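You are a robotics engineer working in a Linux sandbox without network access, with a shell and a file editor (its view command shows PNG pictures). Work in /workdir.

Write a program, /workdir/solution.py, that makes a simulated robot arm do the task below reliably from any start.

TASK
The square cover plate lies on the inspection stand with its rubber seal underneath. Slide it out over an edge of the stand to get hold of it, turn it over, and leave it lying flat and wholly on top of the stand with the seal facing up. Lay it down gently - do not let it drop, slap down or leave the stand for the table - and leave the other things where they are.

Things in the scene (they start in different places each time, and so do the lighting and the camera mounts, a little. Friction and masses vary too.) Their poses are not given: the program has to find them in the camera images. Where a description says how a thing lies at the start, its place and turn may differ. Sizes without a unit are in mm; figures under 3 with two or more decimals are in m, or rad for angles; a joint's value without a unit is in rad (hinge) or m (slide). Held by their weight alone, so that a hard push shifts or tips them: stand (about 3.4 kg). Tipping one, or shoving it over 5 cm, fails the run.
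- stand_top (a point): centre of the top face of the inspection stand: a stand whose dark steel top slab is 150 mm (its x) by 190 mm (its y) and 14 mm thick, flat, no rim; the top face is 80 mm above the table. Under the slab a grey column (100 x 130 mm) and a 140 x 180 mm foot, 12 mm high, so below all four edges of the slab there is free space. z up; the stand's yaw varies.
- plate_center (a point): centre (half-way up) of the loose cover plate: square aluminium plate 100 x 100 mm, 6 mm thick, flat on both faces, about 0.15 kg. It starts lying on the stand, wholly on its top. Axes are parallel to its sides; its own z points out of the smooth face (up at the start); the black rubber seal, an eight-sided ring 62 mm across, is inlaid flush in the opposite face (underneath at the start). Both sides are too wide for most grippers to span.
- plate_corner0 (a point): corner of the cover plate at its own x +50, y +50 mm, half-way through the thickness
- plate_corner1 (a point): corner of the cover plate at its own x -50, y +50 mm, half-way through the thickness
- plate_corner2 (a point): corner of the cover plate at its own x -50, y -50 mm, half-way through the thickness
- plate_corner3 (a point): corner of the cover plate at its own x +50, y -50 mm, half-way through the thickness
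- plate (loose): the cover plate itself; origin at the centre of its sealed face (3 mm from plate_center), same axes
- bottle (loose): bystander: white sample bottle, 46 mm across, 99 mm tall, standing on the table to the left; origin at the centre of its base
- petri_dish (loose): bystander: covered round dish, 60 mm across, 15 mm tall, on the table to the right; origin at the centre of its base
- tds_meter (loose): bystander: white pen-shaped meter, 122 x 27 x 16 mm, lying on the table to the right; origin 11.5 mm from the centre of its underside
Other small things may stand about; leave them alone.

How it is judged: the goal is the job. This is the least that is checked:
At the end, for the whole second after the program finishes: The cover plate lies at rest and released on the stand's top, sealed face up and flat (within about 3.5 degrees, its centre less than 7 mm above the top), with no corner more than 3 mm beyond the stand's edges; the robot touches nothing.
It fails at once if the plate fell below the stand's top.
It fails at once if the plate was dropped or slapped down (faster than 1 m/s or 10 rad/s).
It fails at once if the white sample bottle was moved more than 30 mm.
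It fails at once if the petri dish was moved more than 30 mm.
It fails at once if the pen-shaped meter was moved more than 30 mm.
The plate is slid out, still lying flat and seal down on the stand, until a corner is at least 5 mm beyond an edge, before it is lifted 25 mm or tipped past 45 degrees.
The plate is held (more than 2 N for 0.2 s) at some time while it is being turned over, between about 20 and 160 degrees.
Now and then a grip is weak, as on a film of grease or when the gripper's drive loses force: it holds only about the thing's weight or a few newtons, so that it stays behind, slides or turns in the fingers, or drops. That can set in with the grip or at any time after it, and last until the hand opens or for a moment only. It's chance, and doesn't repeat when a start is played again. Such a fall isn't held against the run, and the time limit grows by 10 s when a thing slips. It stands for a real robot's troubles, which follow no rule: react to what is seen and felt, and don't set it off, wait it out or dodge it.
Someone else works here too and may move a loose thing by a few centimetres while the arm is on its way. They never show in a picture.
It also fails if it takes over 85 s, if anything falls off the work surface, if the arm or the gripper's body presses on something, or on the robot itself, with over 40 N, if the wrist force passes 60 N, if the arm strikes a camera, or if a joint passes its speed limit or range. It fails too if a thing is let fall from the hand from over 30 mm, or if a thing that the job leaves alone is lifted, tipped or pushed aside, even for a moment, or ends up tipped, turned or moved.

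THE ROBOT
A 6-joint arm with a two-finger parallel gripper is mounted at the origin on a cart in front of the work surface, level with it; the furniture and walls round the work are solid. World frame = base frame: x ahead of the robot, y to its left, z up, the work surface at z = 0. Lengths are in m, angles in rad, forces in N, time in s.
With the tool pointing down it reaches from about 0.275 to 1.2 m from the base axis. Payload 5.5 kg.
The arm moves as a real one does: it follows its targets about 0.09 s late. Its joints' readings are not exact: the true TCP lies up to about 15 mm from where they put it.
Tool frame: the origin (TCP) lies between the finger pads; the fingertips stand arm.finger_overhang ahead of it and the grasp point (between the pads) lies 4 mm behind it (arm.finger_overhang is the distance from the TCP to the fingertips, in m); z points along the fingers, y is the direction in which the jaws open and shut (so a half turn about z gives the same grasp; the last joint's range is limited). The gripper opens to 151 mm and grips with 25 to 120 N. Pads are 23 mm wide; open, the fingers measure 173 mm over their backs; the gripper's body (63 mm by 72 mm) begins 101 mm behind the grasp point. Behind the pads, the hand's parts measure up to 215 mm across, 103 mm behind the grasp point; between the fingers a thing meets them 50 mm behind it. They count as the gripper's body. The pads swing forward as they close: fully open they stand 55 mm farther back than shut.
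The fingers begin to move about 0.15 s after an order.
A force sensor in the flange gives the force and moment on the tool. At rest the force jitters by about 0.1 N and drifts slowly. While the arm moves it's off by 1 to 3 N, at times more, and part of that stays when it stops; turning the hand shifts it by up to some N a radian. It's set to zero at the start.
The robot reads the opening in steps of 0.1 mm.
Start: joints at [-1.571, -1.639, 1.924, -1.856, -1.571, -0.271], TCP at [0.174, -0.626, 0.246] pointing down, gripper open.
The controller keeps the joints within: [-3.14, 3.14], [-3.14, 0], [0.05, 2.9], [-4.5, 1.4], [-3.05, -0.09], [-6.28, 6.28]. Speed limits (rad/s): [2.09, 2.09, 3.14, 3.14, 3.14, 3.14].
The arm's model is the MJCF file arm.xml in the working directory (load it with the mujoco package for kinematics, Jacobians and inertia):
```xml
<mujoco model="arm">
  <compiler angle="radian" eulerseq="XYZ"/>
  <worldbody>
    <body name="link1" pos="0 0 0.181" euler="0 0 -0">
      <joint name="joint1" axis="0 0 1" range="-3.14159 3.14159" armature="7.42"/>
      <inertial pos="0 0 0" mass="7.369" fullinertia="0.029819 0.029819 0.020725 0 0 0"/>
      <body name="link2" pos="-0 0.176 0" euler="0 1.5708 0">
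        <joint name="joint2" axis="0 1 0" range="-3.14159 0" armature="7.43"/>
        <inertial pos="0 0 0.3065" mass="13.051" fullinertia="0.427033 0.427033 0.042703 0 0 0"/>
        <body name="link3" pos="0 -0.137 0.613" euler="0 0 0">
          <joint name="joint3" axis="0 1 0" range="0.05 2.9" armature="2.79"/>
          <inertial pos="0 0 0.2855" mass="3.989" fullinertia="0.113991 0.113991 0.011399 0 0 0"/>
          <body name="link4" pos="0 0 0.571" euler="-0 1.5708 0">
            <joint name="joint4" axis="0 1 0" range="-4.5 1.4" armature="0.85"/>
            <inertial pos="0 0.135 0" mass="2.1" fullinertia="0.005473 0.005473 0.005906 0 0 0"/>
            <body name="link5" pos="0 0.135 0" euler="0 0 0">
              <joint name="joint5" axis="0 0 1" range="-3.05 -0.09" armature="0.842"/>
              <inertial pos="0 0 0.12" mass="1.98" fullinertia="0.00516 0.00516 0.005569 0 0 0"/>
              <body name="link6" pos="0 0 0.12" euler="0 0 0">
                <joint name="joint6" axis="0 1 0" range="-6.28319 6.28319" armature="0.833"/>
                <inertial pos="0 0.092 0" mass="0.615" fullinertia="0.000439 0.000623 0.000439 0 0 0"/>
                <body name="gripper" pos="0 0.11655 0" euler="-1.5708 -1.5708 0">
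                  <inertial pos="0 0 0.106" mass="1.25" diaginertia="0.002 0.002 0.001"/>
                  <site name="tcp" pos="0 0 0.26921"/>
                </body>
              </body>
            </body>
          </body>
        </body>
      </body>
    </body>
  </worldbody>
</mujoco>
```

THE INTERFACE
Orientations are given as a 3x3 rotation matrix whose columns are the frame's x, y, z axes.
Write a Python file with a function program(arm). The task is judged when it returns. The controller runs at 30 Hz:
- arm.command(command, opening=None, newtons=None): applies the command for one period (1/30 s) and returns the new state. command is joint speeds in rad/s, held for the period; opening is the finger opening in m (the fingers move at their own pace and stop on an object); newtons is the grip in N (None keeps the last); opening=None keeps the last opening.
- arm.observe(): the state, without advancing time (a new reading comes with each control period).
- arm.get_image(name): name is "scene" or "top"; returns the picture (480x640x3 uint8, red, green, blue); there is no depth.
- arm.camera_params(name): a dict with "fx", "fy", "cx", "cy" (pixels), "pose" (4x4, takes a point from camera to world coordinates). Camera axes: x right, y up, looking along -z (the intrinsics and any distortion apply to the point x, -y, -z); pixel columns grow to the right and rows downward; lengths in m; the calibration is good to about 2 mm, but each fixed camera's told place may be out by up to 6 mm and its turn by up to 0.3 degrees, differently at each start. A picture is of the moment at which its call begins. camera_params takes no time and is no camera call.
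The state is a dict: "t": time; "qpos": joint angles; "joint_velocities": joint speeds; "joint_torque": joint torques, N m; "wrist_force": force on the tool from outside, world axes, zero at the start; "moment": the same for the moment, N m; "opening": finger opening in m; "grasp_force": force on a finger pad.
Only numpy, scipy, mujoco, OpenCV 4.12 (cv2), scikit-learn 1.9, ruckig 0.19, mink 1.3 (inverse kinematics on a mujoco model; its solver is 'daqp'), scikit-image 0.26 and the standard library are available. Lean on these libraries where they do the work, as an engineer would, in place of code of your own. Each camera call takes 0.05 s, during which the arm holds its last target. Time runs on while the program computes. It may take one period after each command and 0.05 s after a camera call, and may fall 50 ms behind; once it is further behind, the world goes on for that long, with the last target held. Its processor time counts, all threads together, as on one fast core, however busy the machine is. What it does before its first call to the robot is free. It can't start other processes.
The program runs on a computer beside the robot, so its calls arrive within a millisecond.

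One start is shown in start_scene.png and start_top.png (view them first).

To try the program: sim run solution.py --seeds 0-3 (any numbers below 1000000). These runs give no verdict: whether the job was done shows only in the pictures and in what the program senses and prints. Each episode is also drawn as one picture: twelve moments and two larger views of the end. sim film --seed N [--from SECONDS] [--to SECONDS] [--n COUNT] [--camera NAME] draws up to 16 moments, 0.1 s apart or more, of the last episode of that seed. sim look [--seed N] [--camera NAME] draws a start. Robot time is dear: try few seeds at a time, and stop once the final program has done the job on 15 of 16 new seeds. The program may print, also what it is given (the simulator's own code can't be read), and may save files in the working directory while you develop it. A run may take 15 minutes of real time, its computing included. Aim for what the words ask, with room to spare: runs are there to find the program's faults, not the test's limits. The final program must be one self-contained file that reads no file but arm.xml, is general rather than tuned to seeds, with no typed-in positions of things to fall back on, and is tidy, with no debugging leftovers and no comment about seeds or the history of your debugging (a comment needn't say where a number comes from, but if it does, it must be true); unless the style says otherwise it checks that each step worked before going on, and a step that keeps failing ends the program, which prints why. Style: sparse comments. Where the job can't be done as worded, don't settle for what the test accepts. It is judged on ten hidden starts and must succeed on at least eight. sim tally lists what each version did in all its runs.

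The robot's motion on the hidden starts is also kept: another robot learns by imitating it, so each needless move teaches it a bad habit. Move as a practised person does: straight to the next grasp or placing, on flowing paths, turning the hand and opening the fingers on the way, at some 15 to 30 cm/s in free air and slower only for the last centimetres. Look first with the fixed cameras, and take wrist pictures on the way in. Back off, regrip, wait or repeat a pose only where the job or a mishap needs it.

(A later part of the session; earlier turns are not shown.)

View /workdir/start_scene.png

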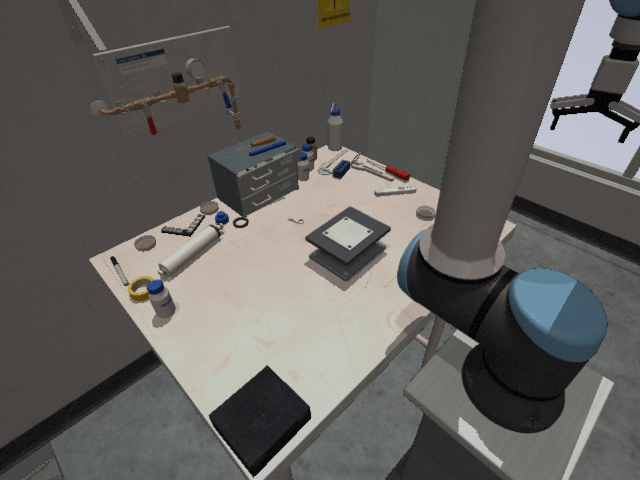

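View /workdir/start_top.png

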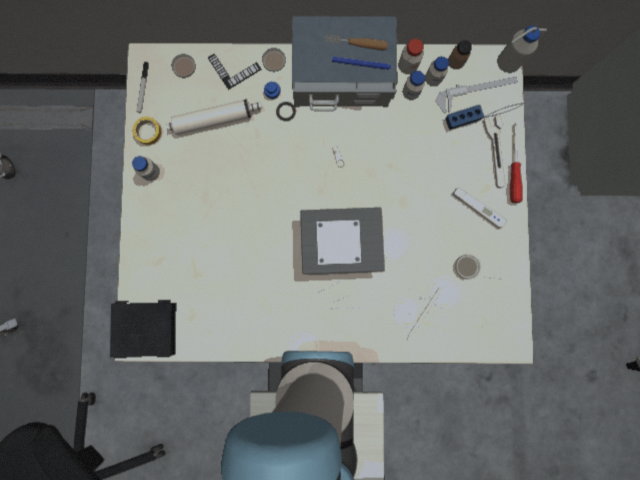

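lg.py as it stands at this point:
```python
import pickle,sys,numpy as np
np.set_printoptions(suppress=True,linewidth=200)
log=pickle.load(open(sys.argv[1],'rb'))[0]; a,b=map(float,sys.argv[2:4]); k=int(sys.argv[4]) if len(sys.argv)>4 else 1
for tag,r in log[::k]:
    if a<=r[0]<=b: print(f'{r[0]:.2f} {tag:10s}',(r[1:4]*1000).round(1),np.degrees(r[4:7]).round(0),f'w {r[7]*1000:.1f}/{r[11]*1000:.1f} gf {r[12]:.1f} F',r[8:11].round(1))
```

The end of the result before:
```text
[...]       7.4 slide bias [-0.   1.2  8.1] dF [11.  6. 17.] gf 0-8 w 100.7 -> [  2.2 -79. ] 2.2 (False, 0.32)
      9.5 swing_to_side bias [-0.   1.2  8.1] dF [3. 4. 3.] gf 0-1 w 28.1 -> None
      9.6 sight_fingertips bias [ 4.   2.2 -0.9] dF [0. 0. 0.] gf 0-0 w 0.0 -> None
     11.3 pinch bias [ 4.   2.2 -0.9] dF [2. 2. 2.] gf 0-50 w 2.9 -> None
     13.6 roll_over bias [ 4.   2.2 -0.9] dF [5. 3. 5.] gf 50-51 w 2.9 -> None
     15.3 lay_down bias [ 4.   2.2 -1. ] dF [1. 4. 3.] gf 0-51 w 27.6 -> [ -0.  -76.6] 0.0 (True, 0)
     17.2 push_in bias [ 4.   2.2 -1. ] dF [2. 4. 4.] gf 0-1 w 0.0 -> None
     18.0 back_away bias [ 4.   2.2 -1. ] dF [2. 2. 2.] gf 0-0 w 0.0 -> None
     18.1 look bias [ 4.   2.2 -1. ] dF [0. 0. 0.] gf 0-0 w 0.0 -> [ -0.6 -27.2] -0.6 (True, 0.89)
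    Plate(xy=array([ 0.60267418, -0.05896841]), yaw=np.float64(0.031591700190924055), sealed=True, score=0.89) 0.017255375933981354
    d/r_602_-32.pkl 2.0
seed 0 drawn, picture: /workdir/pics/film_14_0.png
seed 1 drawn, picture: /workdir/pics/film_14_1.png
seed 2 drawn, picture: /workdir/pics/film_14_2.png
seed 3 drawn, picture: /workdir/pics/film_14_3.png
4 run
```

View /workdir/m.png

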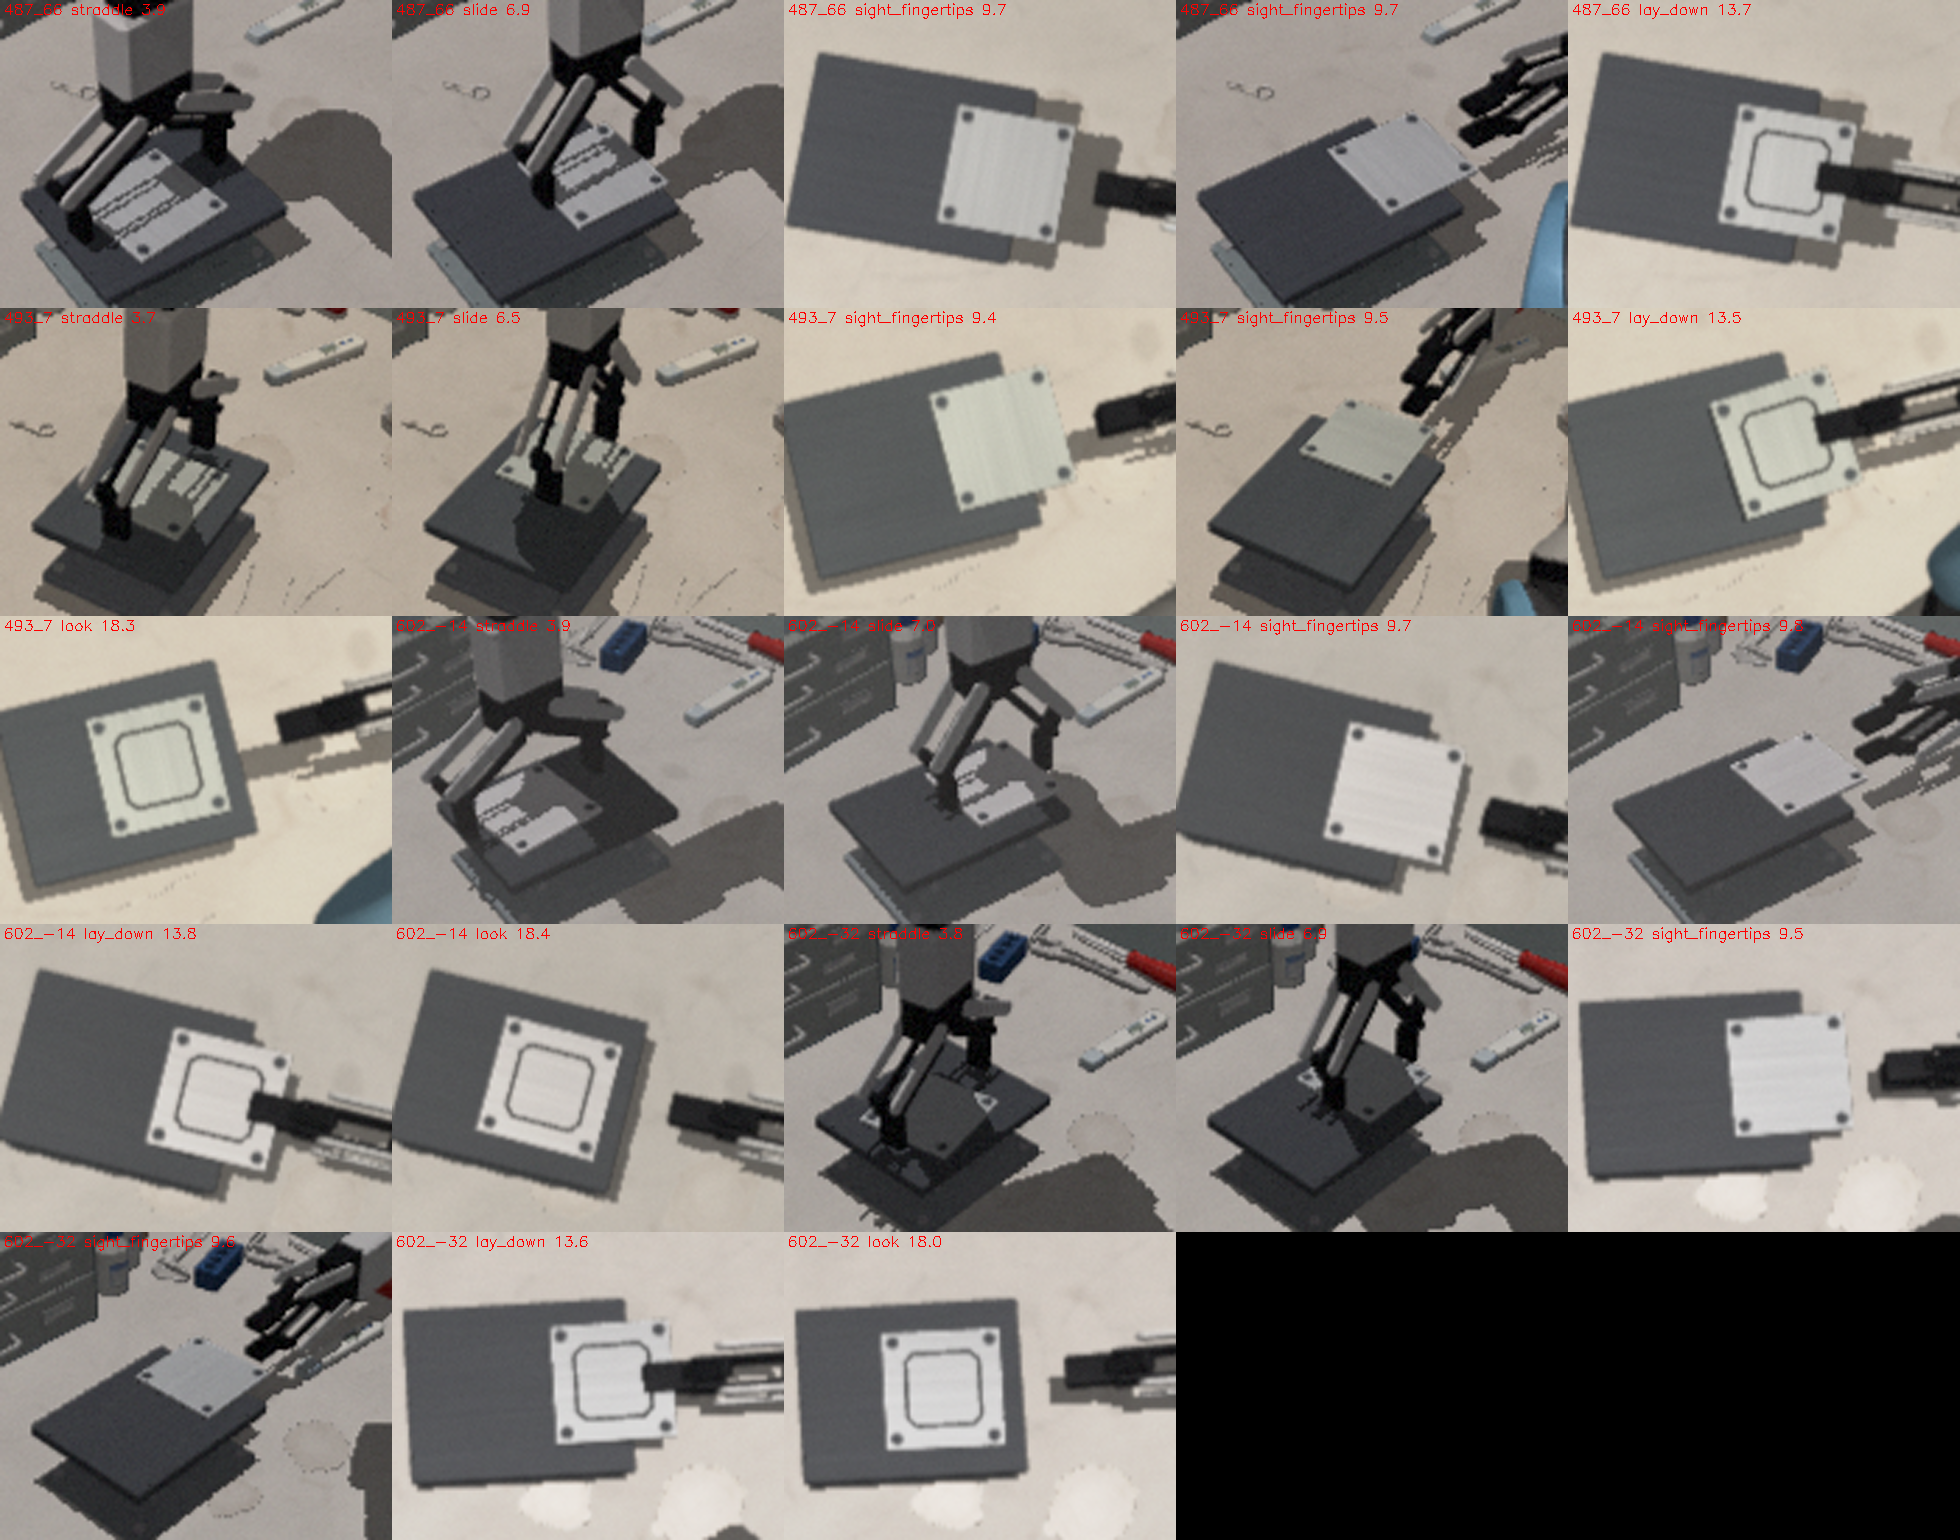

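```bash
cd /workdir; python lg.py d/r_487_66.pkl 13.7 17.4 1;  python lg.py d/r_602_-32.pkl 13.7 15.4 1; python lg.py d/r_493_7.pkl 11.2 13.6 2
```

```text
13.72 roll_over  [464.2 -39.9  96.4] [78.  4.  0.] w 6.0/3.1 gf 50.2 F [-3.4 -0.2 -3.9]
13.80 lay_down   [464.2 -39.9  96.4] [78.  4.  0.] w 6.0/3.1 gf 50.2 F [-3.4  0.1 -3.8]
13.83 lay_down   [464.3 -39.8  96.3] [78.  4.  0.] w 6.0/3.1 gf 50.2 F [-3.3  0.1 -3.4]
13.87 lay_down   [464.4 -39.6  96. ] [78.  4.  0.] w 6.0/3.1 gf 50.2 F [-3.1  0.  -3.7]
13.90 lay_down   [464.6 -39.3  95.4] [78.  4.  0.] w 6.0/3.1 gf 50.2 F [-3.1  0.1 -3.4]
13.93 lay_down   [464.7 -38.9  94.8] [78.  4.  0.] w 6.0/3.1 gf 50.2 F [-3.1 -0.1 -3.6]
13.97 lay_down   [464.9 -38.5  94.3] [78.  4.  0.] w 6.0/3.1 gf 50.2 F [-3.5  0.2 -3.2]
14.00 lay_down   [465.1 -38.3  93.8] [78.  4.  0.] w 6.0/3.1 gf 50.2 F [-3.6 -0.2 -3.8]
14.03 lay_down   [465.2 -38.1  93.5] [78.  4.  0.] w 6.0/3.1 gf 50.2 F [-3.4 -0.1 -4. ]
14.07 lay_down   [465.2 -38.1  93.1] [78.  4.  0.] w 6.0/3.1 gf 50.2 F [-3.1  0.2 -3.6]
14.10 lay_down   [465.2 -38.1  92.7] [78.  4.  0.] w 6.0/3.1 gf 50.2 F [-3.   0.1 -3.5]
14.13 lay_down   [465.2 -38.1  92.3] [78.  4.  0.] w 6.0/3.1 gf 50.2 F [-3.2  0.3 -3.4]
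14.17 lay_down   [465.2 -38.1  91.9] [78.  4.  0.] w 6.0/3.1 gf 50.2 F [-2.8  0.  -3.3]
14.20 lay_down   [465.2 -38.1  91.5] [78.  4.  0.] w 6.0/3.1 gf 50.2 F [-3.4 -0.1 -3.5]
14.23 lay_down   [465.2 -38.1  91.1] [78.  4.  0.] w 6.0/3.1 gf 50.2 F [-3.4  0.3 -3.5]
14.27 lay_down   [465.2 -38.1  90.7] [78.  4.  0.] w 6.0/3.1 gf 50.2 F [-3.6  0.4 -3.6]
14.30 lay_down   [465.2 -38.1  90.3] [78.  4.  0.] w 6.0/3.1 gf 50.2 F [-3.1  0.5 -3.5]
14.33 lay_down   [465.2 -38.1  89.9] [78.  4.  0.] w 6.0/3.1 gf 50.2 F [-3.3  0.7 -3.4]
14.37 lay_down   [465.2 -38.1  89.5] [78.  4.  0.] w 6.0/3.1 gf 50.2 F [-3.2  0.2 -3.6]
14.40 lay_down   [465.2 -38.1  89.1] [78.  4.  0.] w 6.0/3.1 gf 50.2 F [-3.3 -0.  -3.6]
14.43 lay_down   [465.2 -38.1  88.7] [78.  4.  0.] w 6.0/3.1 gf 50.2 F [-3.5 -0.  -3.7]
14.47 lay_down   [465.2 -38.1  88.3] [78.  4.  0.] w 6.0/3.1 gf 50.2 F [-3.6  0.2 -3.4]
14.50 lay_down   [465.2 -38.1  87.9] [78.  4.  0.] w 6.0/3.1 gf 50.2 F [-3.4 -0.2 -3.6]
14.53 lay_down   [465.2 -38.1  87.5] [78.  4.  0.] w 6.0/3.1 gf 50.2 F [-3.7  0.2 -3.9]
14.57 lay_down   [465.2 -38.1  87.1] [78.  4.  0.] w 6.0/3.1 gf 50.2 F [-3.5  0.4 -3.3]
14.60 lay_down   [465.2 -38.1  86.7] [78.  4.  0.] w 6.0/3.1 gf 50.2 F [-3.4  0.5 -3.3]
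14.63 lay_down   [465.2 -38.1  86.3] [78.  4.  0.] w 6.0/3.1 gf 50.2 F [-3.4  0.3 -3.1]
14.67 lay_down   [465.2 -38.1  85.9] [78.  4.  0.] w 6.0/3.1 gf 50.2 F [-3.   0.7 -3. ]
14.70 lay_down   [465.2 -38.1  85.5] [78.  4.  0.] w 6.0/3.1 gf 50.3 F [-3.3  0.  -2.9]
14.73 lay_down   [465.2 -38.1  85.1] [78.  4.  0.] w 6.0/3.1 gf 50.3 F [-3.8 -0.2 -2.5]
14.77 lay_down   [465.2 -38.1  84.7] [78.  4.  0.] w 6.0/3.1 gf 50.3 F [-3.9 -0.3 -2.2]
14.80 lay_down   [465.2 -38.1  84.3] [78.  4.  0.] w 6.0/3.1 gf 50.4 F [-4.4 -0.7 -1.8]
14.83 lay_down   [465.2 -38.1  83.9] [78.  4.  0.] w 6.0/3.1 gf 50.6 F [-4.7 -1.2 -0.9]
14.87 lay_down   [465.2 -38.1  84.9] [78.  4.  0.] w 6.0/3.1 gf 50.9 F [-4.4 -1.6 -0.6]
14.90 lay_down   [465.2 -38.1  84.9] [78.  4.  0.] w 6.0/3.1 gf 50.8 F [-4.5 -1.3 -0.4]
14.93 lay_down   [465.2 -38.1  84.9] [78.  4.  0.] w 6.2/3.1 gf 50.7 F [-4.1 -0.8 -0.8]
14.97 lay_down   [465.2 -38.1  84.8] [78.  4.  0.] w 6.6/3.1 gf 50.6 F [-4.2 -0.7 -0.7]
15.00 lay_down   [465.2 -38.1  84.6] [78.  4.  0.] w 7.5/4.6 gf 25.0 F [-2.7  2.   0.5]
15.03 lay_down   [465.2 -38.1  84.3] [78.  4.  0.] w 8.6/6.4 gf 2.2 F [-3.6  0.7 -2.3]
15.07 lay_down   [465.2 -38.1  84. ] [78.  4.  0.] w 9.9/7.2 gf 0.4 F [-3.8  0.5 -2.8]
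15.10 lay_down   [465.2 -38.1  83.7] [78.  4.  0.] w 11.2/8.3 gf 0.3 F [-4.   0.6 -3.2]
15.13 lay_down   [465.2 -38.1  83.4] [78.  4.  0.] w 12.5/9.4 gf 0.3 F [-3.6  0.1 -3.2]
15.17 lay_down   [465.2 -38.1  83.1] [78.  4.  0.] w 13.8/10.7 gf 0.3 F [-3.7  0.4 -3.6]
15.20 lay_down   [465.2 -38.1  82.8] [78.  4.  0.] w 15.1/12.0 gf 0.3 F [-3.3  0.5 -3.6]
15.23 lay_down   [465.2 -38.1  82.4] [78.  4.  0.] w 16.4/13.3 gf 0.0 F [-3.6  0.1 -1.9]
15.27 lay_down   [465.2 -38.1  82.1] [78.  4.  0.] w 17.6/14.6 gf 0.0 F [-3.7  0.1 -2.1]
15.30 lay_down   [465.2 -38.1  81.8] [78.  4.  0.] w 18.9/15.9 gf 0.0 F [-3.6  0.4 -2. ]
15.33 lay_down   [465.2 -38.1  81.5] [78.  4.  0.] w 20.2/17.2 gf 0.0 F [-3.8  0.5 -1.8]
15.37 lay_down   [465.2 -38.1  81.2] [78.  4.  0.] w 21.5/18.5 gf 0.0 F [-3.5  0.5 -1.8]
15.40 lay_down   [465.2 -38.1  80.9] [78.  4.  0.] w 22.8/19.8 gf 0.0 F [-3.4  0.2 -1.6]
15.43 lay_down   [465.2 -38.1  80.6] [78.  4.  0.] w 24.1/21.1 gf 0.0 F [-3.4  0.1 -1.7]
15.47 lay_down   [465.2 -38.1  80.3] [78.  4.  0.] w 25.4/22.4 gf 0.0 F [-3.5  0.1 -1.5]
15.50 lay_down   [465.2 -38.1  80. ] [78.  4.  0.] w 26.5/23.7 gf 0.0 F [-3.7  0.5 -1.6]
15.53 lay_down   [465.2 -38.1  79.8] [78.  4.  0.] w 27.4/24.9 gf 0.0 F [-3.8  0.2 -1.9]
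15.57 lay_down   [465.2 -38.1  79.7] [78.  4.  0.] w 27.8/26.1 gf 0.0 F [-3.7  0.7 -1.6]
15.60 lay_down   [465.2 -38.1  79.6] [78.  4.  0.] w 28.0/27.0 gf 0.0 F [-3.9  0.2 -1.9]
15.63 lay_down   [465.2 -38.1  79.6] [78.  4.  0.] w 28.0/27.6 gf 0.0 F [-3.8  0.5 -1.9]
15.67 push_in    [465.2 -38.1  79.6] [78.  4.  0.] w 28.0/27.8 gf 0.0 F [-3.3  0.5 -1.8]
15.70 push_in    [465.1 -38.2  79.6] [78.  4.  0.] w 28.0/28.0 gf 0.0 F [-3.5  0.3 -1.8]
15.73 push_in    [465.  -38.7  79.6] [78.  4.  0.] w 28.0/28.0 gf 0.0 F [-3.5  0.3 -1.6]
15.77 push_in    [464.8 -39.5  79.6] [78.  4.  0.] w 28.0/28.0 gf 0.0 F [-3.4  1.1 -1.7]
15.80 push_in    [464.5 -41.   79.6] [78.  4.  0.] w 28.0/28.0 gf 0.0 F [-3.3  1.2 -1.7]
15.83 push_in    [464.1 -43.   79.6] [78.  4.  0.] w 28.0/28.0 gf 0.0 F [-3.4  1.4 -1.8]
15.87 push_in    [463.5 -45.7  79.6] [78.  4.  0.] w 28.0/28.0 gf 0.0 F [-3.4  1.8 -1.8]
15.90 push_in    [462.7 -49.   79.6] [78.  4.  0.] w 28.0/28.0 gf 0.0 F [-2.8  2.1 -2.1]
15.93 push_in    [461.9 -52.9  79.7] [78.  4.  0.] w 27.9/28.0 gf 0.0 F [-2.7  1.8 -2. ]
15.97 push_in    [460.9 -57.2  79.7] [78.  4.  0.] w 27.8/28.0 gf 0.0 F [-2.5  0.7 -2.3]
16.00 push_in    [459.9 -61.8  79.8] [78.  4.  0.] w 27.6/28.0 gf 0.0 F [-3.5  0.5 -2.5]
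16.03 push_in    [458.8 -66.5  80. ] [78.  4.  0.] w 27.0/27.8 gf 0.0 F [-3.2  0.4 -2.3]
16.07 push_in    [457.9 -70.7  80.6] [78.  5.  0.] w 25.3/27.7 gf 0.0 F [-2.9  1.1 -3.4]
16.10 push_in    [457.5 -72.8  81.7] [78.  5.  0.] w 22.3/27.3 gf 0.0 F [-4.1  0.3 -3.9]
16.13 push_in    [457.3 -73.7  82.9] [78.  6.  0.] w 18.8/26.0 gf 0.0 F [-4.4 -1.1 -4.8]
16.17 push_in    [457.2 -74.2  84.1] [78.  7.  0.] w 15.4/24.0 gf 0.0 F [-4.2 -1.3 -4. ]
16.20 push_in    [457.1 -74.4  85.2] [78.  7.  0.] w 12.2/20.9 gf 0.0 F [-3.6 -1.5 -3.4]
16.23 push_in    [457.2 -74.3  86.2] [78.  8.  0.] w 9.2/17.6 gf 0.0 F [-2.9 -1.4 -2.3]
16.27 push_in    [457.2 -74.   87.2] [78.  9.  0.] w 6.5/14.2 gf 0.0 F [-3.3 -0.6 -2.5]
16.30 push_in    [457.3 -73.5  87.9] [78.  9.  0.] w 4.4/10.9 gf 0.0 F [-3.1  0.2 -1.6]
16.33 push_in    [457.5 -72.9  88.5] [78.  9.  0.] w 2.7/7.9 gf 0.0 F [-3.3 -0.  -1.4]
16.37 push_in    [457.6 -72.   89. ] [78. 10.  0.] w 1.3/5.4 gf 0.0 F [-3.5 -0.5 -1.4]
16.40 push_in    [457.9 -70.8  89.3] [78. 10.  0.] w 0.4/3.4 gf 0.0 F [-3.  -0.5 -2. ]
16.43 push_in    [458.2 -69.3  89.5] [78. 10.  0.] w 0.0/1.8 gf 0.0 F [-3.6 -0.3 -1.8]
16.47 push_in    [458.5 -67.7  89.5] [78. 10.  0.] w 0.0/0.7 gf 0.0 F [-3.5 -1.2 -1.7]
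16.50 push_in    [458.9 -65.9  89.5] [78. 10.  0.] w 0.0/0.1 gf 0.0 F [-3.1 -0.9 -1.9]
16.53 push_in    [459.3 -64.   89.5] [78. 10.  0.] w 0.0/0.0 gf 0.0 F [-3.7 -0.9 -2. ]
16.57 push_in    [459.7 -62.1  89.5] [78. 10.  0.] w 0.0/0.0 gf 0.0 F [-3.5 -0.9 -1.9]
16.60 push_in    [460.1 -60.2  89.5] [78. 10.  0.] w 0.0/0.0 gf 0.0 F [-3.9 -0.6 -2.1]
16.63 push_in    [460.5 -58.2  89.5] [78. 10.  0.] w 0.0/0.0 gf 1.4 F [-4.6 -1.8 -1.9]
16.67 push_in    [460.9 -56.3  89.5] [78. 10.  0.] w 0.0/0.0 gf 0.5 F [-3.8 -1.1 -3. ]
16.70 push_in    [461.3 -54.4  89.5] [78. 10.  0.] w 0.0/0.0 gf 0.5 F [-4.2 -1.2 -2. ]
16.73 push_in    [461.6 -52.5  89.5] [78. 10.  0.] w 0.0/0.0 gf 0.5 F [-4.2 -1.8 -2. ]
16.77 push_in    [462.  -50.5  89.5] [78. 10.  0.] w 0.0/0.0 gf 0.5 F [-4.3 -1.7 -1.9]
16.80 push_in    [462.4 -48.6  89.5] [78. 10.  0.] w 0.0/0.0 gf 0.5 F [-4.3 -1.5 -2.3]
16.83 push_in    [462.8 -46.7  89.5] [78. 10.  0.] w 0.0/0.0 gf 0.5 F [-3.7 -1.3 -1.8]
16.87 push_in    [463.2 -44.8  89.5] [78. 10.  0.] w 0.0/0.0 gf 0.5 F [-4.  -2.1 -1.8]
16.90 push_in    [463.6 -42.8  89.5] [78. 10.  0.] w 0.0/0.0 gf 0.5 F [-4.1 -1.8 -0.5]
16.93 push_in    [464.  -40.9  89.5] [78. 10.  0.] w 0.0/0.0 gf 0.5 F [-4.1 -1.9 -1.5]
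16.97 push_in    [464.4 -39.   89.5] [78. 10.  0.] w 0.0/0.0 gf 0.5 F [-3.2 -1.6 -2.3]
17.00 push_in    [464.8 -37.1  89.5] [78. 10.  0.] w 0.0/0.0 gf 0.5 F [-3.2 -1.8 -2.6]
17.03 push_in    [465.2 -35.1  89.5] [78. 10.  0.] w 0.0/0.0 gf 0.5 F [-3.  -1.7 -2.7]
17.07 push_in    [465.6 -33.2  89.5] [78. 10.  0.] w 0.0/0.0 gf 0.5 F [-3.5 -0.5 -2.3]
17.10 push_in    [466.  -31.3  89.5] [78. 10.  0.] w 0.0/0.0 gf 0.5 F [-3.5 -0.3 -2.2]
17.13 push_in    [466.4 -29.4  89.5] [78. 10.  0.] w 0.0/0.0 gf 0.5 F [-4.1 -1.3 -2.5]
17.17 push_in    [466.8 -27.4  89.5] [78. 10.  0.] w 0.0/0.0 gf 0.5 F [-4.8 -1.4 -1.9]
17.20 push_in    [467.2 -25.5  89.5] [78. 10.  0.] w 0.0/0.0 gf 0.5 F [-4.1 -1.3 -2.3]
17.23 push_in    [467.6 -23.6  89.5] [78. 10.  0.] w 0.0/-0.0 gf 2.8 F [-4.8 -4.9 -1. ]
17.27 push_in    [468.  -21.7  89.5] [78. 10.  0.] w 0.0/-0.0 gf 3.1 F [-4.2 -3.9  3.4]
13.72 lay_down   [ 610.3 -133.3   96. ] [92.  4.  0.] w 6.0/2.9 gf 50.2 F [-0.1 -1.2 -2.7]
13.76 lay_down   [ 610.  -133.    95.5] [92.  4.  0.] w 6.0/2.9 gf 50.2 F [-0.2 -1.5 -2.3]
13.79 lay_down   [ 609.8 -132.7   95. ] [92.  4.  0.] w 6.0/2.9 gf 50.2 F [-0.1 -1.7 -1.8]
13.82 lay_down   [ 609.5 -132.4   94.4] [92.  4.  0.] w 6.0/2.9 gf 50.3 F [ 0.2 -2.1 -2.2]
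13.86 lay_down   [ 609.2 -132.1   94. ] [92.  4.  0.] w 6.0/2.9 gf 50.3 F [-0.2 -1.9 -2.7]
13.89 lay_down   [ 609.1 -131.9   93.6] [92.  4.  0.] w 6.0/2.9 gf 50.3 F [-0.5 -1.8 -2.8]
13.93 lay_down   [ 608.9 -131.7   93.4] [92.  4.  0.] w 6.0/2.9 gf 50.3 F [-0.4 -1.2 -3. ]
13.96 lay_down   [ 608.9 -131.7   93. ] [92.  4.  0.] w 6.0/2.9 gf 50.3 F [-0.8 -1.2 -2.5]
13.99 lay_down   [ 608.9 -131.7   92.6] [92.  4.  0.] w 6.0/2.9 gf 50.3 F [-0.8 -1.4 -2.4]
14.03 lay_down   [ 608.9 -131.7   92.2] [92.  4.  0.] w 6.0/2.9 gf 50.3 F [-0.9 -1.3 -2.5]
14.06 lay_down   [ 608.9 -131.7   91.8] [92.  4.  0.] w 6.0/2.9 gf 50.3 F [-1.2 -1.3 -2.4]
14.09 lay_down   [ 608.9 -131.7   91.4] [92.  4.  0.] w 6.0/2.9 gf 50.3 F [-0.9 -1.3 -2.7]
14.12 lay_down   [ 608.9 -131.7   91. ] [92.  4.  0.] w 6.0/2.9 gf 50.3 F [-0.7 -1.1 -2.7]
14.16 lay_down   [ 608.9 -131.7   90.6] [92.  4.  0.] w 6.0/2.9 gf 50.3 F [-0.7 -1.2 -2.4]
14.19 lay_down   [ 608.9 -131.7   90.2] [92.  4.  0.] w 6.0/2.9 gf 50.3 F [-0.3 -1.4 -2.7]
14.22 lay_down   [ 608.9 -131.7   89.8] [92.  4.  0.] w 6.0/2.9 gf 50.3 F [-0.1 -1.7 -2.5]
14.26 lay_down   [ 608.9 -131.7   89.4] [92.  4.  0.] w 6.0/2.9 gf 50.3 F [-0.5 -1.4 -2.8]
14.29 lay_down   [ 608.9 -131.7   89. ] [92.  4.  0.] w 6.0/2.9 gf 50.3 F [-0.1 -1.3 -3. ]
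14.32 lay_down   [ 608.9 -131.7   88.6] [92.  4.  0.] w 6.0/2.9 gf 50.3 F [-0.4 -1.4 -2.8]
14.36 lay_down   [ 608.9 -131.7   88.2] [92.  4.  0.] w 6.0/2.9 gf 50.3 F [-0.4 -1.5 -2.6]
14.39 lay_down   [ 608.9 -131.7   87.8] [92.  4.  0.] w 6.0/2.9 gf 50.4 F [-0.5 -1.8 -2.2]
14.43 lay_down   [ 608.9 -131.7   87.4] [92.  4.  0.] w 6.0/2.9 gf 50.3 F [-0.2 -2.1 -1.8]
14.46 lay_down   [ 608.9 -131.7   87. ] [92.  4.  0.] w 6.0/2.9 gf 50.3 F [-0.6 -2.2 -1.4]
14.49 lay_down   [ 608.9 -131.7   86.6] [92.  4.  0.] w 6.0/2.9 gf 50.4 F [-0.6 -2.4 -0.9]
14.53 lay_down   [ 608.9 -131.7   86.2] [92.  4.  0.] w 6.0/2.9 gf 50.5 F [-0.8 -2.6 -0.5]
14.56 lay_down   [ 608.9 -131.7   87.2] [92.  4.  0.] w 6.0/2.9 gf 51.1 F [-1.  -3.7 -0.3]
14.59 lay_down   [ 608.9 -131.7   87.2] [92.  4.  0.] w 6.0/2.9 gf 51.3 F [-1.3 -3.1 -0.2]
14.62 lay_down   [ 608.9 -131.7   87.2] [92.  4.  0.] w 6.2/2.9 gf 51.0 F [-1.  -2.8 -0.1]
14.66 lay_down   [ 608.9 -131.7   87.1] [92.  4.  0.] w 6.6/2.9 gf 50.8 F [-1.1 -2.4 -0.3]
14.69 lay_down   [ 608.9 -131.7   86.9] [92.  4.  0.] w 7.5/4.6 gf 25.7 F [-0.4  0.5  0.5]
14.72 lay_down   [ 608.9 -131.7   86.6] [92.  4.  0.] w 8.6/6.4 gf 1.5 F [-0.9 -0.7 -1.8]
14.76 lay_down   [ 608.9 -131.7   86.3] [92.  4.  0.] w 9.9/7.2 gf 0.2 F [-0.8 -1.2 -2.5]
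14.79 lay_down   [ 608.9 -131.7   86. ] [92.  4.  0.] w 11.2/8.3 gf 0.2 F [-0.7 -1.3 -2.7]
14.82 lay_down   [ 608.9 -131.7   85.7] [92.  4.  0.] w 12.5/9.4 gf 0.2 F [-0.5 -1.5 -2.5]
14.86 lay_down   [ 608.9 -131.7   85.4] [92.  4.  0.] w 13.8/10.7 gf 0.2 F [-0.3 -2.  -2.6]
14.89 lay_down   [ 608.9 -131.7   85.1] [92.  4.  0.] w 15.1/12.0 gf 0.2 F [-0.5 -1.3 -2.5]
14.93 lay_down   [ 608.9 -131.7   84.8] [92.  4.  0.] w 16.4/13.3 gf 0.0 F [-0.7 -1.6 -1.8]
14.96 lay_down   [ 608.9 -131.7   84.4] [92.  4.  0.] w 17.6/14.6 gf 0.0 F [-0.5 -1.2 -1.8]
14.99 lay_down   [ 608.9 -131.7   84.1] [92.  4.  0.] w 18.9/15.9 gf 0.0 F [-0.6 -1.5 -1.8]
15.03 lay_down   [ 608.9 -131.7   83.8] [92.  4.  0.] w 20.2/17.2 gf 0.0 F [-0.9 -1.8 -2. ]
15.06 lay_down   [ 608.9 -131.7   83.5] [92.  4.  0.] w 21.5/18.5 gf 0.0 F [-0.8 -1.9 -1.6]
15.09 lay_down   [ 608.9 -131.7   83.2] [92.  4.  0.] w 22.8/19.8 gf 0.0 F [-0.5 -1.8 -1.8]
15.12 lay_down   [ 608.9 -131.7   82.9] [92.  4.  0.] w 24.1/21.1 gf 0.0 F [-0.4 -1.9 -1.6]
15.16 lay_down   [ 608.9 -131.7   82.6] [92.  4.  0.] w 25.4/22.4 gf 0.0 F [-0.3 -1.7 -1.2]
15.19 lay_down   [ 608.9 -131.7   82.3] [92.  4.  0.] w 26.5/23.7 gf 0.0 F [-0.  -1.6 -1.5]
15.22 lay_down   [ 608.9 -131.7   82.1] [92.  4.  0.] w 27.4/24.9 gf 0.0 F [-0.6 -1.6 -1.4]
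15.26 lay_down   [ 608.9 -131.7   82. ] [92.  4.  0.] w 27.8/26.1 gf 0.0 F [-0.5 -1.5 -1.6]
15.29 lay_down   [ 608.9 -131.7   82. ] [92.  4.  0.] w 28.0/27.0 gf 0.0 F [-0.4 -1.7 -1.3]
15.32 lay_down   [ 608.9 -131.7   82. ] [92.  4.  0.] w 28.0/27.6 gf 0.0 F [-0.5 -1.4 -1.4]
15.36 push_in    [ 608.9 -131.7   82. ] [92.  4.  0.] w 28.0/27.8 gf 0.0 F [-0.4 -1.5 -1.4]
15.39 push_in    [ 609.  -131.9   82. ] [92.  4.  0.] w 28.0/28.0 gf 0.0 F [-0.3 -1.4 -1.5]
11.22 pinch      [ 528.4 -104.1   88.9] [ 104.    4. -180.] w 6.0/2.9 gf 49.9 F [ 3.1  2.1 -3.9]
11.28 roll_over  [ 528.4 -104.1   89.1] [ 104.    4. -180.] w 6.0/2.9 gf 49.9 F [ 3.2  1.9 -4. ]
11.35 roll_over  [ 528.4 -103.9   90.1] [ 104.    4. -180.] w 6.0/2.9 gf 50.0 F [ 3.3  2.2 -4.7]
11.42 roll_over  [ 528.2 -103.4   92.1] [ 104.    4. -178.] w 6.0/2.9 gf 49.7 F [ 3.3  1.9 -5. ]
11.48 roll_over  [ 528.  -102.5   95. ] [ 104.    4. -176.] w 6.0/2.9 gf 49.7 F [ 3.1  1.7 -4.9]
11.55 roll_over  [ 527.6 -101.2   98.8] [ 104.    4. -173.] w 6.0/3.5 gf 42.4 F [ 3.   1.4 -4.3]
11.62 roll_over  [527.1 -99.4 103.5] [ 104.    4. -169.] w 6.0/3.9 gf 36.4 F [ 2.   1.3 -5.5]
11.68 roll_over  [526.5 -97.3 109.1] [ 104.    4. -164.] w 6.0/3.9 gf 35.9 F [ 2.4  0.7 -5.9]
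11.75 roll_over  [525.9 -94.9 115.2] [ 104.    4. -158.] w 6.0/3.9 gf 35.9 F [ 3.4  1.2 -5.6]
11.82 roll_over  [525.1 -92.3 121.6] [ 104.    4. -151.] w 6.0/3.9 gf 35.8 F [ 3.7  2.3 -5.9]
11.88 roll_over  [524.4 -89.8 127.8] [ 104.    4. -144.] w 6.0/2.9 gf 49.2 F [ 3.7  4.2 -6.3]
11.95 roll_over  [523.7 -87.5 133.4] [ 104.    4. -137.] w 6.0/2.9 gf 49.7 F [ 3.9  1.3 -6.5]
12.02 roll_over  [523.1 -85.4 138.4] [ 104.    4. -129.] w 6.0/2.9 gf 49.7 F [ 5.1  0.7 -8.3]
12.08 roll_over  [522.6 -83.6 142.8] [ 104.    4. -122.] w 6.0/2.9 gf 49.6 F [  3.5   1.8 -10.4]
12.15 roll_over  [522.1 -82.2 146.4] [ 103.    4. -115.] w 6.0/2.9 gf 49.6 F [ 2.5  1.7 -9.8]
12.22 roll_over  [521.7 -81.1 149.3] [ 103.    4. -107.] w 6.0/2.9 gf 49.6 F [ 2.6  1.6 -8.6]
12.28 roll_over  [521.4 -80.3 151.2] [ 103.    4. -100.] w 6.0/2.9 gf 49.6 F [  1.5   1.1 -10.7]
12.35 roll_over  [521.1 -80.  152.3] [103.   4. -92.] w 6.0/2.9 gf 49.6 F [  1.5   0.7 -11.3]
12.42 roll_over  [521.  -80.1 152.4] [103.   4. -85.] w 6.0/2.9 gf 49.5 F [-0.4  0.3 -9.8]
12.48 roll_over  [521.  -80.7 151.6] [103.   4. -77.] w 6.0/2.9 gf 49.5 F [ -1.5   1.  -11. ]
12.55 roll_over  [521.  -81.6 149.8] [103.   4. -70.] w 6.0/2.9 gf 49.5 F [ -0.5   0.7 -10.1]
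12.62 roll_over  [521.2 -82.9 147.2] [103.   4. -62.] w 6.0/2.9 gf 49.5 F [ -1.4   0.6 -10.7]
12.68 roll_over  [521.4 -84.6 143.8] [103.   4. -55.] w 6.0/2.9 gf 49.5 F [ -3.2   0.1 -10.4]
12.75 roll_over  [521.7 -86.6 139.6] [103.   4. -47.] w 6.0/2.9 gf 49.5 F [ -4.5  -1.  -10. ]
12.82 roll_over  [522.  -88.8 134.9] [103.   4. -40.] w 6.0/2.9 gf 49.5 F [ -3.6   0.  -10.6]
12.88 roll_over  [522.4 -91.3 129.5] [103.   4. -33.] w 6.0/2.9 gf 49.5 F [ -4.2  -0.4 -10.5]
12.95 roll_over  [522.9 -93.9 123.7] [103.   4. -26.] w 6.0/2.9 gf 49.5 F [-4.8  0.1 -9. ]
13.02 roll_over  [523.3 -96.5 117.8] [103.   4. -19.] w 6.0/2.9 gf 49.5 F [-6.7 -1.2 -9.7]
13.08 roll_over  [523.8 -98.9 112.3] [103.   4. -14.] w 6.0/2.9 gf 49.5 F [-6.9  0.7 -9.9]
13.15 roll_over  [ 524.1 -100.9  107.5] [103.   4.  -9.] w 6.0/2.9 gf 49.5 F [-7.2  0.2 -8.5]
13.22 roll_over  [ 524.4 -102.5  103.5] [103.   4.  -5.] w 6.0/2.9 gf 49.5 F [-5.8 -1.3 -8.1]
13.28 roll_over  [ 524.6 -103.6  100.3] [103.   4.  -3.] w 6.0/2.9 gf 49.5 F [-6.7 -0.  -8.8]
13.35 roll_over  [ 524.7 -104.4   97.9] [103.   4.  -1.] w 6.0/2.9 gf 49.5 F [-6.9 -1.  -8.7]
13.42 roll_over  [ 524.8 -104.7   96.5] [103.   4.  -0.] w 6.0/2.9 gf 49.5 F [-7.9 -1.3 -8.6]
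13.48 roll_over  [ 524.8 -104.7   95.9] [103.   4.  -0.] w 6.0/2.9 gf 49.5 F [-7.9 -1.1 -8.2]
13.60 lay_down   [ 524.8 -104.7   95.9] [103.   4.   0.] w 6.0/2.9 gf 49.5 F [-7.6 -0.9 -7.9]
```

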